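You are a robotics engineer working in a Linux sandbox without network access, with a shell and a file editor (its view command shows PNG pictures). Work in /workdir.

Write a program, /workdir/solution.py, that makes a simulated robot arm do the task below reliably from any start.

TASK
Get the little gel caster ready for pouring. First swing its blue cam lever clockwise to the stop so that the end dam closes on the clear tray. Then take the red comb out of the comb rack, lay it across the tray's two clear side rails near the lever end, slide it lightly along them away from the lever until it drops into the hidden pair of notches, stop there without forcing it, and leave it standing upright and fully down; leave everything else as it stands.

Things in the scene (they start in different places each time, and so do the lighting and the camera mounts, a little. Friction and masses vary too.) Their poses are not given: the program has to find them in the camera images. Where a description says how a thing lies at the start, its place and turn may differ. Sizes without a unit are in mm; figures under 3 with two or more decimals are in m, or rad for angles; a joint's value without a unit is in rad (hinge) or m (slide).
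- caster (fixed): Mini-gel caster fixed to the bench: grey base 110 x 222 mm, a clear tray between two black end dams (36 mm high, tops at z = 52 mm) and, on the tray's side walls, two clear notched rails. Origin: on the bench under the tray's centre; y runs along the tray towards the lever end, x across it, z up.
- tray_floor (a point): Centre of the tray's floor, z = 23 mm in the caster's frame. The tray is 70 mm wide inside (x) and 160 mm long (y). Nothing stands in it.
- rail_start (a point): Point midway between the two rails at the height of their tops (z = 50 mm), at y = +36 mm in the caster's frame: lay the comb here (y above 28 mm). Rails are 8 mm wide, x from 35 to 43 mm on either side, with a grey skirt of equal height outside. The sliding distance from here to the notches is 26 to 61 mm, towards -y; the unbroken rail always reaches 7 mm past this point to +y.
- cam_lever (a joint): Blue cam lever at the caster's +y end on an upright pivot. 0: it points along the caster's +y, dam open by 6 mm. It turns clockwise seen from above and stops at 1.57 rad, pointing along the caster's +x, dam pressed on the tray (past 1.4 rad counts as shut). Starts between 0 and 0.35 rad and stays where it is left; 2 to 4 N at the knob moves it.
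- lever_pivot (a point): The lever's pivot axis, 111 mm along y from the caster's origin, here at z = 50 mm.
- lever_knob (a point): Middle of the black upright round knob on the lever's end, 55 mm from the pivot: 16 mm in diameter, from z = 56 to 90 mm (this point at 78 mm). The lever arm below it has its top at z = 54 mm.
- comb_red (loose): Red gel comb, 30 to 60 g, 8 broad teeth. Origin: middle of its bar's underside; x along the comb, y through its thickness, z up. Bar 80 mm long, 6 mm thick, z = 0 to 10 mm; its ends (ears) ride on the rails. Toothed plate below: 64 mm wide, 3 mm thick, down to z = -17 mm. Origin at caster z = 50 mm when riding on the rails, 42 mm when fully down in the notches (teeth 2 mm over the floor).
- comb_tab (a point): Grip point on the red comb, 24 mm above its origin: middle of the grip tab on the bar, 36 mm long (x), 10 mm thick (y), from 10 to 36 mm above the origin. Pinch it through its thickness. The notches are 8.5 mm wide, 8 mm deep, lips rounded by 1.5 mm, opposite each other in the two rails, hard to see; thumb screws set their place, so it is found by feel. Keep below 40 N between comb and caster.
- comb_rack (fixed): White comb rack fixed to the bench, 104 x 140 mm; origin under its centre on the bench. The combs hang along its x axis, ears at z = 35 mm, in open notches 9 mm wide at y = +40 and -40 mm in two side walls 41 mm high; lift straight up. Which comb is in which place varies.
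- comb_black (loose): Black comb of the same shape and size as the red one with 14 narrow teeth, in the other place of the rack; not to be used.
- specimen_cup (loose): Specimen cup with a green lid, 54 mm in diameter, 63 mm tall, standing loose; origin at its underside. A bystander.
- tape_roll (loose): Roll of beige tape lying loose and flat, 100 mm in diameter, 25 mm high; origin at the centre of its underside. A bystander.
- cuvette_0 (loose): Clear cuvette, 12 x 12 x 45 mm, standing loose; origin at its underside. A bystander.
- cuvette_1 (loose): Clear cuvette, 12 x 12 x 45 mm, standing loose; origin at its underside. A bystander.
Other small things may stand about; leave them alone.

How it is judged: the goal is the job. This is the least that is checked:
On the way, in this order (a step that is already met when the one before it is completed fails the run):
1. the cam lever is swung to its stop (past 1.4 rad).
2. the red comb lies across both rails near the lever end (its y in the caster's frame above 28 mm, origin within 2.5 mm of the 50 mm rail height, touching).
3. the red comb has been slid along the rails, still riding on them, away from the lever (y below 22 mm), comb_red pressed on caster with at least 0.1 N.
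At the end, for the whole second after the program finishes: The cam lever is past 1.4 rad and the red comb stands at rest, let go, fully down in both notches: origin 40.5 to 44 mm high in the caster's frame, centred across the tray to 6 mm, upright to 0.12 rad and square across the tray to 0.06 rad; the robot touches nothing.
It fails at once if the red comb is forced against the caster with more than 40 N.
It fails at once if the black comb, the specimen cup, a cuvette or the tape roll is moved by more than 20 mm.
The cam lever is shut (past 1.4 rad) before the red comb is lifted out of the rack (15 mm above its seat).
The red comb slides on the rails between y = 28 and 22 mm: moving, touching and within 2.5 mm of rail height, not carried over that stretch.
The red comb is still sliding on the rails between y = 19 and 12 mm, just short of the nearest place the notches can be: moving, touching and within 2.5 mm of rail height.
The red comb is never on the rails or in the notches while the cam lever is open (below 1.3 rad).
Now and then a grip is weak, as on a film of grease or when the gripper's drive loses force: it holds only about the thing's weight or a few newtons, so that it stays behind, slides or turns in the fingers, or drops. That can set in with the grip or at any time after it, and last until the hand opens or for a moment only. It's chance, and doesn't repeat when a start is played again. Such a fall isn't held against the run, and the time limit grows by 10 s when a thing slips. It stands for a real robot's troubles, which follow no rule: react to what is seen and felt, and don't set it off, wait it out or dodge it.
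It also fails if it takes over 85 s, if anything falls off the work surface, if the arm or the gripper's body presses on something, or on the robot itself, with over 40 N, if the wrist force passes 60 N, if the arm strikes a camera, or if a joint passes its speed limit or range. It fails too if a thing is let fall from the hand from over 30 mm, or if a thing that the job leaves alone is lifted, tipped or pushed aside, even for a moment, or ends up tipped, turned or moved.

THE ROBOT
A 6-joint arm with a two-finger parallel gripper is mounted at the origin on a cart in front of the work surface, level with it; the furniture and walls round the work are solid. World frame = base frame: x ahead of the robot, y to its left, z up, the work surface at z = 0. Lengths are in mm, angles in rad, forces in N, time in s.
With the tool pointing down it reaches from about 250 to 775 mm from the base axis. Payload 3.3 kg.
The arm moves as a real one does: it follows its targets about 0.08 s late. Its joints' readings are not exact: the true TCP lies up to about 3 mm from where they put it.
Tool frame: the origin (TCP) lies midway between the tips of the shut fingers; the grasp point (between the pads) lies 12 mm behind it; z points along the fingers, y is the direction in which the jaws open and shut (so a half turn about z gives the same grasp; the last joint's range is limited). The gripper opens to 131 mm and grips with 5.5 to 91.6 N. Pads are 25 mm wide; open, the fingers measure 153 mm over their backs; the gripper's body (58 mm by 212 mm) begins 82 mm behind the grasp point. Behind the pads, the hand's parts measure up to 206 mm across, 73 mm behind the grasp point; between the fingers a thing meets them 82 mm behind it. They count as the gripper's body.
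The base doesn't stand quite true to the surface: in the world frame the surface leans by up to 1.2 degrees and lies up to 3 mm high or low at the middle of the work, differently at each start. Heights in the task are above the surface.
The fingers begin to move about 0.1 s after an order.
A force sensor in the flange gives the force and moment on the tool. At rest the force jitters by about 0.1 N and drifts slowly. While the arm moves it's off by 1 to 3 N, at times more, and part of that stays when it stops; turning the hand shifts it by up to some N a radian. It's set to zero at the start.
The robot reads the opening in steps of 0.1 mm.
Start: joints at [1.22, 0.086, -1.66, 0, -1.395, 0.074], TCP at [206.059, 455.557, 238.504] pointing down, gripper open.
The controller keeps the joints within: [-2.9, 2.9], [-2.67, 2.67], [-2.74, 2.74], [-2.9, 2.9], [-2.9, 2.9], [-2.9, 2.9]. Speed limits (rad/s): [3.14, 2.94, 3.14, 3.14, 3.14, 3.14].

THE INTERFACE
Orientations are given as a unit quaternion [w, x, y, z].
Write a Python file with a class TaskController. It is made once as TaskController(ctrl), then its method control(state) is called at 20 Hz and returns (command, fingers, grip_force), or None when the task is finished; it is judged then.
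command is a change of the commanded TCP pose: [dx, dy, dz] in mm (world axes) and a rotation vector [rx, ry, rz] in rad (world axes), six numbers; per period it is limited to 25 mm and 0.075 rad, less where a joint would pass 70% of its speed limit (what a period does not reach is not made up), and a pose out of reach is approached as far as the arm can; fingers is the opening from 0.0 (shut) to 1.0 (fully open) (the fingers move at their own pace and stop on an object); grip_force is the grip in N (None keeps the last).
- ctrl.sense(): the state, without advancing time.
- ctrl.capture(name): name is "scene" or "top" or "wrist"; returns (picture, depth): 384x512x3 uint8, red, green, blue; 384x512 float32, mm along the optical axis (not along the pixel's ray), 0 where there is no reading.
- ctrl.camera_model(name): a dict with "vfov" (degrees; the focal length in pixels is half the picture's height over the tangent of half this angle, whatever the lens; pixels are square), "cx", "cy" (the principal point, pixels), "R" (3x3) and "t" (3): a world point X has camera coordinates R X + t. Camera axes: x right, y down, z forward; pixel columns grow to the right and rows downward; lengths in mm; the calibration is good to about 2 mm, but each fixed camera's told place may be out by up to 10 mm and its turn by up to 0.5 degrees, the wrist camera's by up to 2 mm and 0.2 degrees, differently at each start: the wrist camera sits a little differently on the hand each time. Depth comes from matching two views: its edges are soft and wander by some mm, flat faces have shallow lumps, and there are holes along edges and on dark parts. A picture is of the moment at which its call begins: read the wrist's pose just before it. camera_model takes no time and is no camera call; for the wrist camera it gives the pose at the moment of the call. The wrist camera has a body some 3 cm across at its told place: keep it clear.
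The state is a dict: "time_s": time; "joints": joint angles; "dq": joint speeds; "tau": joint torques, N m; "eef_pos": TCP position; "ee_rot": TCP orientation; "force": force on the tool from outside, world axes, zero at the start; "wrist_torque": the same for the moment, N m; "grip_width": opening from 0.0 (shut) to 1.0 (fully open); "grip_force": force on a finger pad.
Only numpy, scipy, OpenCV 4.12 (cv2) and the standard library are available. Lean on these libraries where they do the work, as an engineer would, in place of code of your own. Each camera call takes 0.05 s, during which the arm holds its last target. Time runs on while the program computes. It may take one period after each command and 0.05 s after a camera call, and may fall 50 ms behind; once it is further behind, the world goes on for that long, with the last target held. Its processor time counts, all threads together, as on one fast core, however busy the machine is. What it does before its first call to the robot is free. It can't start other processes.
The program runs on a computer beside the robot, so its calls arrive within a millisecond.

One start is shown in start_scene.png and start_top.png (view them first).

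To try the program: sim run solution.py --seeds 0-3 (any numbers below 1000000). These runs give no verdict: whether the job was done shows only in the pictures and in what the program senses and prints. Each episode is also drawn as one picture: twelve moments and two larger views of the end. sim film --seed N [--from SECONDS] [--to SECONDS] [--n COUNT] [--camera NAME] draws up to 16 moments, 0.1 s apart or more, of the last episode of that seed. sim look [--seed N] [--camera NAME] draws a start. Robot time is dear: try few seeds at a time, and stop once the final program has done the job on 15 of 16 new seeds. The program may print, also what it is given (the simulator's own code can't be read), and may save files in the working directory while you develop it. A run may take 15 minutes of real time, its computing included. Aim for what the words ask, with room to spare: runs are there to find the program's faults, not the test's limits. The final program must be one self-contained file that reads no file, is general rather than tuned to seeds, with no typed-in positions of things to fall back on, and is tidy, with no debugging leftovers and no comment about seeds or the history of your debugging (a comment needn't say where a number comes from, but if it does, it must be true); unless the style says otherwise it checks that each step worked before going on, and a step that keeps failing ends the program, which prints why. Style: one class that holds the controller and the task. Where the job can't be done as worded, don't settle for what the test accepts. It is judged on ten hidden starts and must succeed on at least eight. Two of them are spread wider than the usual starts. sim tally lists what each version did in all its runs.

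View /workdir/start_scene.png

View /workdir/start_top.png

```bash
cd /workdir; ls -la; sim --help; sim run --help; sim look --help; sim film --help; nproc; python3 -c "import numpy,scipy,cv2;print(numpy.__version__,scipy.__version__,cv2.__version__)"; python3 -c "import matplotlib"
```

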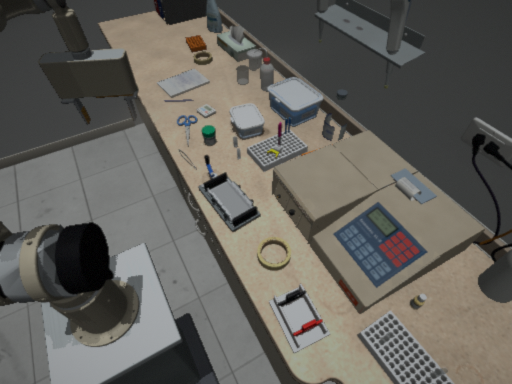

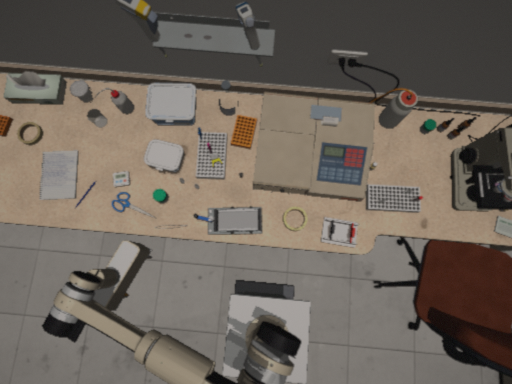

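```text
total 528
drwxr-xr-x  3 agent agent   4096 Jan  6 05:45 .
drwxr-xr-x 23 root  root    4096 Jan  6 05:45 ..
drwxr-xr-x  2 agent agent   4096 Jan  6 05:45 pics
-rw-r--r--  1 agent agent 268047 Jan  1  1970 start_scene.png
-rw-r--r--  1 agent agent 255110 Jan  1  1970 start_top.png
usage: sim [-h] {run,look,film,tally} ...

positional arguments:
  {run,look,film,tally}

options:
  -h, --help            show this help message and exit
usage: sim run [-h] [--seeds SEEDS] [--film] program

positional arguments:
  program

options:
  -h, --help     show this help message and exit
  --seeds SEEDS
  --film
usage: sim look [-h] [--seed SEED] [--camera CAMERA]

options:
  -h, --help       show this help message and exit
  --seed SEED
  --camera CAMERA
usage: sim film [-h] [--seed SEED] [--from START] [--to STOP] [--n N]
                [--camera CAMERA]

options:
  -h, --help       show this help message and exit
  --seed SEED
  --from START
  --to STOP
  --n N
  --camera CAMERA
4
2.3.5 1.16.1 4.12.0
Traceback (most recent call last):
  File "<string>", line 1, in <module>
    import matplotlib
ModuleNotFoundError: No module named 'matplotlib'
```

```bash
cd /workdir; for s in 1 2 3 4 5 6; do sim look --seed $s --camera top; done; sim look --seed 1 --camera wrist; sim look --seed 1; ls -la pics
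```

```text
picture: /workdir/pics/look_1.png
picture: /workdir/pics/look_2.png
picture: /workdir/pics/look_3.png
picture: /workdir/pics/look_4.png
picture: /workdir/pics/look_5.png
picture: /workdir/pics/look_6.png
picture: /workdir/pics/look_7.png
picture: /workdir/pics/look_8.png
total 1940
drwxr-xr-x 2 agent agent   4096 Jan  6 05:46 .
drwxr-xr-x 3 agent agent   4096 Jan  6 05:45 ..
-rw-r--r-- 1 agent agent 243016 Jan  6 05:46 look_1.png
-rw-r--r-- 1 agent agent 247932 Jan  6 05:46 look_2.png
-rw-r--r-- 1 agent agent 242852 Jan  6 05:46 look_3.png
-rw-r--r-- 1 agent agent 248378 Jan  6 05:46 look_4.png
-rw-r--r-- 1 agent agent 248677 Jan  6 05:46 look_5.png
-rw-r--r-- 1 agent agent 240574 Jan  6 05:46 look_6.png
-rw-r--r-- 1 agent agent 231685 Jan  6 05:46 look_7.png
-rw-r--r-- 1 agent agent 259091 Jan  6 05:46 look_8.png
```

```bash
cd /workdir; python3 -c "
import cv2,numpy as np
im=[cv2.imread(f'pics/look_{i}.png') for i in range(1,9)]
print([i.shape for i in im])
cv2.imwrite('m.png',np.vstack([np.hstack(im[0:3]),np.hstack(im[3:6]),np.hstack(im[6:8]+[im[0]*0])]))"
```

View /workdir/m.png

```text
[(384, 512, 3), (384, 512, 3), (384, 512, 3), (384, 512, 3), (384, 512, 3), (384, 512, 3), (384, 512, 3), (384, 512, 3)]
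```

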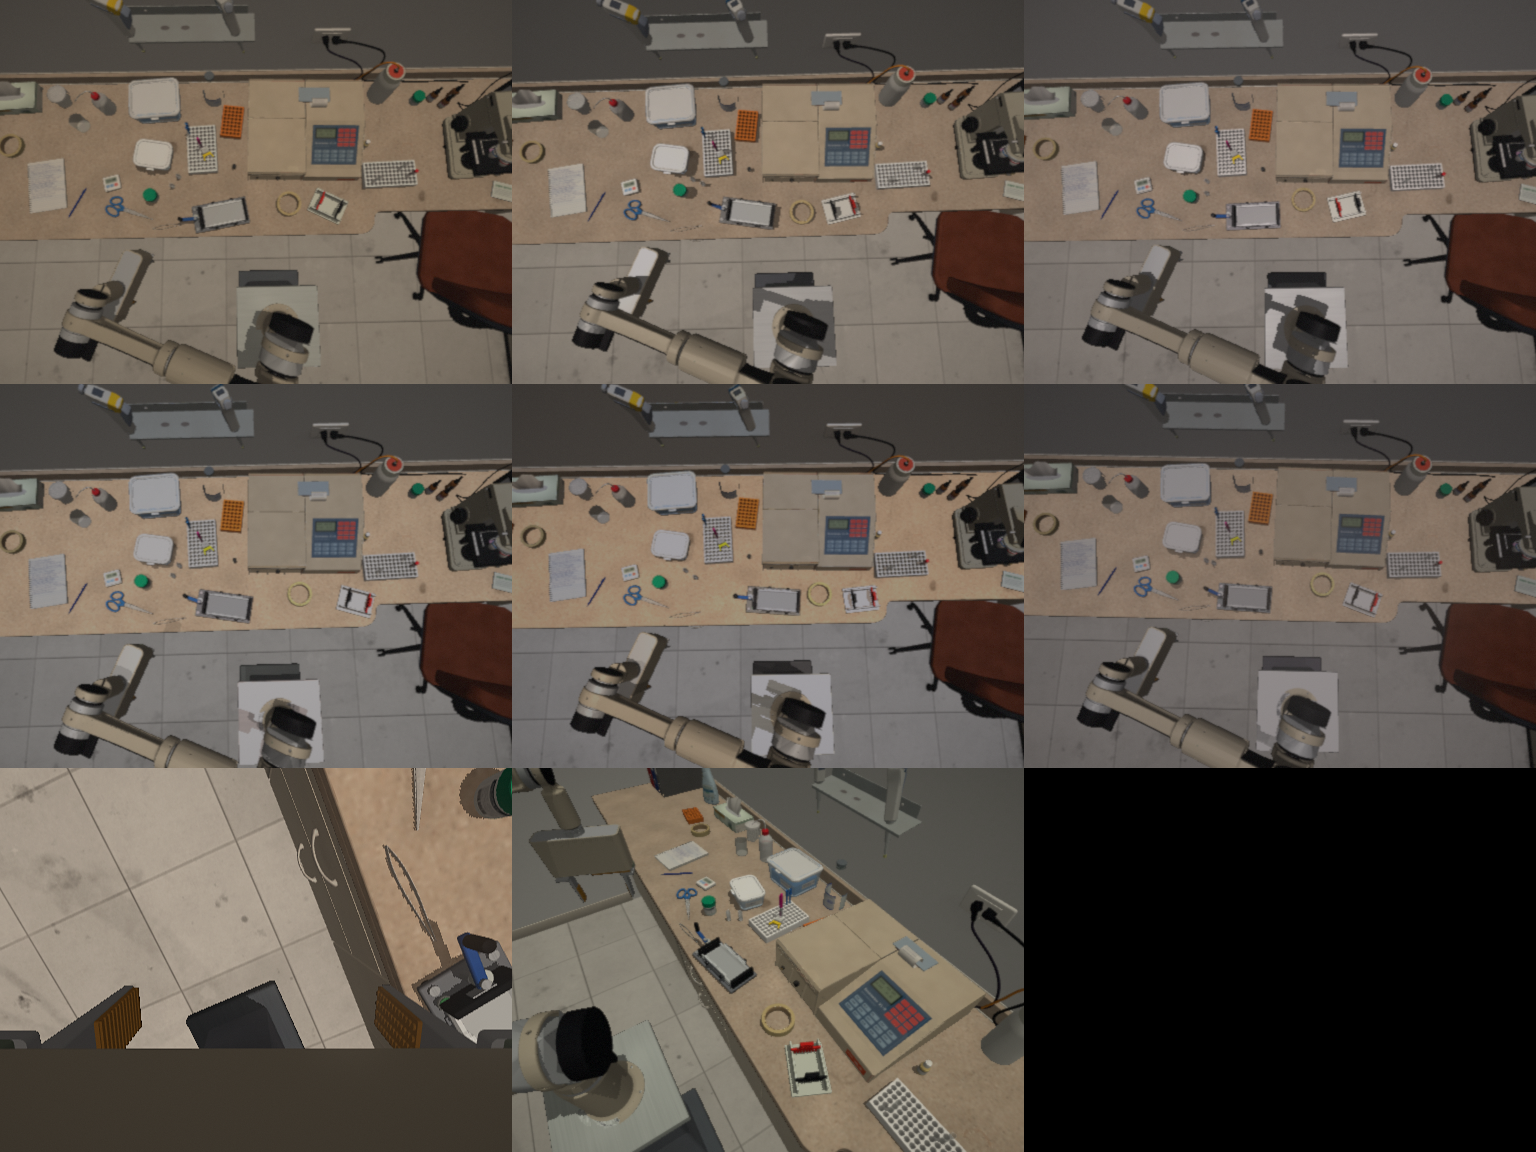

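```bash
cd /workdir; mkdir -p data; cat > probe0.py <<'E'
import numpy as np, pickle, time
class TaskController:
    def __init__(s, ctrl): s.c=ctrl
    def control(s, st):
        print(st)
        d={}
        for n in ("top","scene","wrist"):
            m=s.c.camera_model(n); p,z=s.c.capture(n); d[n]=(m,p,z); print(n,m)
        d['st']=st
        pickle.dump(d,open('/workdir/data/p0.pkl','wb'))
        return None
E
sim run probe0.py --seeds 1
```

```text
seed 1: ran (1.45 s)
  peaks (forces smoothed over 0.04 s; joint_speed as a share of its limit): {'wrist_N': 0.03, 'joint_speed': 0.0}
  printed:
    {'time_s': 0.0, 'joints': array([ 1.22001146e+00,  8.65008043e-02, -1.66078970e+00,  1.09427324e-04,
           -1.39519997e+00,  7.40071760e-02]), 'dq': array([-0.00050236,  0.00068483, -0.00191051,  0.00019309,  0.00331975,
            0.00231123]), 'tau': array([-3.72042277e-01, -2.21937663e+01,  1.91561696e+01, -1.03592962e+00,
            3.62148710e-02,  6.61626136e-03]), 'eef_pos': array([205.94036409, 455.35760638, 238.07142821]), 'ee_rot': array([ 2.27623783e-04,  8.40282240e-01,  5.42149014e-01, -3.90653056e-04]), 'force': array([0., 0., 0.]), 'wrist_torque': array([0.0102284 , 0.00681854, 0.00385417]), 'grip_force': 0.0, 'grip_width': 0.9998932764140877}
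    top {'vfov': 59.58614111038813, 'cx': 254.05154443055204, 'cy': 193.23960810950558, 'R': array([[-0.01889479, -0.99981848,  0.00244932],
           [-0.98922366,  0.01833871, -0.1452592 ],
           [ 0.14518791, -0.00516757, -0.9893906 ]]), 't': array([ 103.47981733,  507.44207016, 1304.84937339])}
    scene {'vfov': 62.905652602152934, 'cx': 257.29832912581264, 'cy': 193.65277129724817, 'R': array([[ 0.84825836, -0.52933416, -0.01622053],
           [-0.41869032, -0.65156717, -0.63258093],
           [ 0.32427793,  0.54338344, -0.77432439]]), 't': array([-413.39289851,  342.0125501 ,  810.27258098])}
    wrist {'vfov': 58.05993749508622, 'cx': 255.5386911492963, 'cy': 190.96120806805573, 'R': array([[ 9.11044321e-01, -4.12308037e-01, -5.73136351e-04],
           [-4.01065884e-01, -8.86524114e-01,  2.30697100e-01],
           [-9.56263675e-02, -2.09945417e-01, -9.73025447e-01]]), 't': array([  2.58266858, 456.29460654, 541.13038136])}
1 run
```

```bash
cd /workdir; cat > util.py <<'E'
import numpy as np, cv2, pickle
from scipy.spatial.transform import Rotation as Rot
def cloud(m,z):
    f=192/np.tan(np.radians(m['vfov'])/2)
    v,u=np.mgrid[:384,:512]
    P=np.stack([(u-m['cx'])/f*z,(v-m['cy'])/f*z,z],-1)
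    return (P-m['t'])@m['R']
def hm(m,z,lo=-10,hi=100):
    P=cloud(m,z); h=np.clip((P[...,2]-lo)/(hi-lo)*255,0,255).astype(np.uint8)
    c=cv2.applyColorMap(h,cv2.COLORMAP_TURBO); c[z==0]=0; return c
E
python3 -c "
from util import *
d=pickle.load(open('data/p0.pkl','rb'))
st=d['st'];q=st['ee_rot'];R=Rot.from_quat(q,scalar_first=True).as_matrix();print(R)
m=d['wrist'][0];c=-m['R'].T@m['t'];print(R.T@(c-st['eef_pos']),R.T@m['R'].T)
for n in ('top','scene'):
  m=d[n][0];print(-m['R'].T@m['t'])
m,p,z=d['top']
a=cv2.resize(p[130:260,140:400,::-1],None,fx=5,fy=5,interpolation=cv2.INTER_CUBIC);b=cv2.resize(hm(m,z)[130:260,140:400],None,fx=5,fy=5,interpolation=0)
cv2.imwrite('m.png',np.vstack([a,b]))
P=cloud(m,z)
for u,v in [(220,214),(328,205),(280,150),(335,145),(335,175),(260,175),(186,220),(390,175),(200,145)]:print(u,v,P[v,u])
"
```

View /workdir/m.png

```text
[[ 4.12148589e-01  9.11116553e-01 -4.09705631e-04]
 [ 9.11116197e-01 -4.12148791e-01 -8.06120782e-04]
 [-9.03329669e-04 -4.10478939e-05 -9.99999591e-01]]
[  68.89652588   -2.20986632 -183.26006106] [[-1.74381221e-04 -9.73233613e-01 -2.29817980e-01]
 [ 9.99999843e-01 -4.73938927e-05 -5.58075847e-04]
 [ 5.32246205e-04 -2.29818041e-01  9.73233469e-01]]
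[ 314.48057376  100.89810212 1364.46288192]
[ 231.10780627 -436.26753535  837.05898713]
220 214 [429.81765883 231.85020858  23.08000627]
328 205 [ 459.95322256 -206.92930836    4.61954736]
280 150 [653.83236695  -5.30251887 150.45984791]
335 145 [ 681.03429995 -221.89494481  110.471061  ]
335 175 [ 569.92764485 -224.28429507   75.74252696]
260 175 [570.1810651   70.13519414 101.19972529]
186 220 [407.21492645 364.46807024  39.29003395]
390 175 [ 579.21302276 -468.45036178    7.82235688]
200 145 [711.41402392 310.40401857  40.74576372]
```

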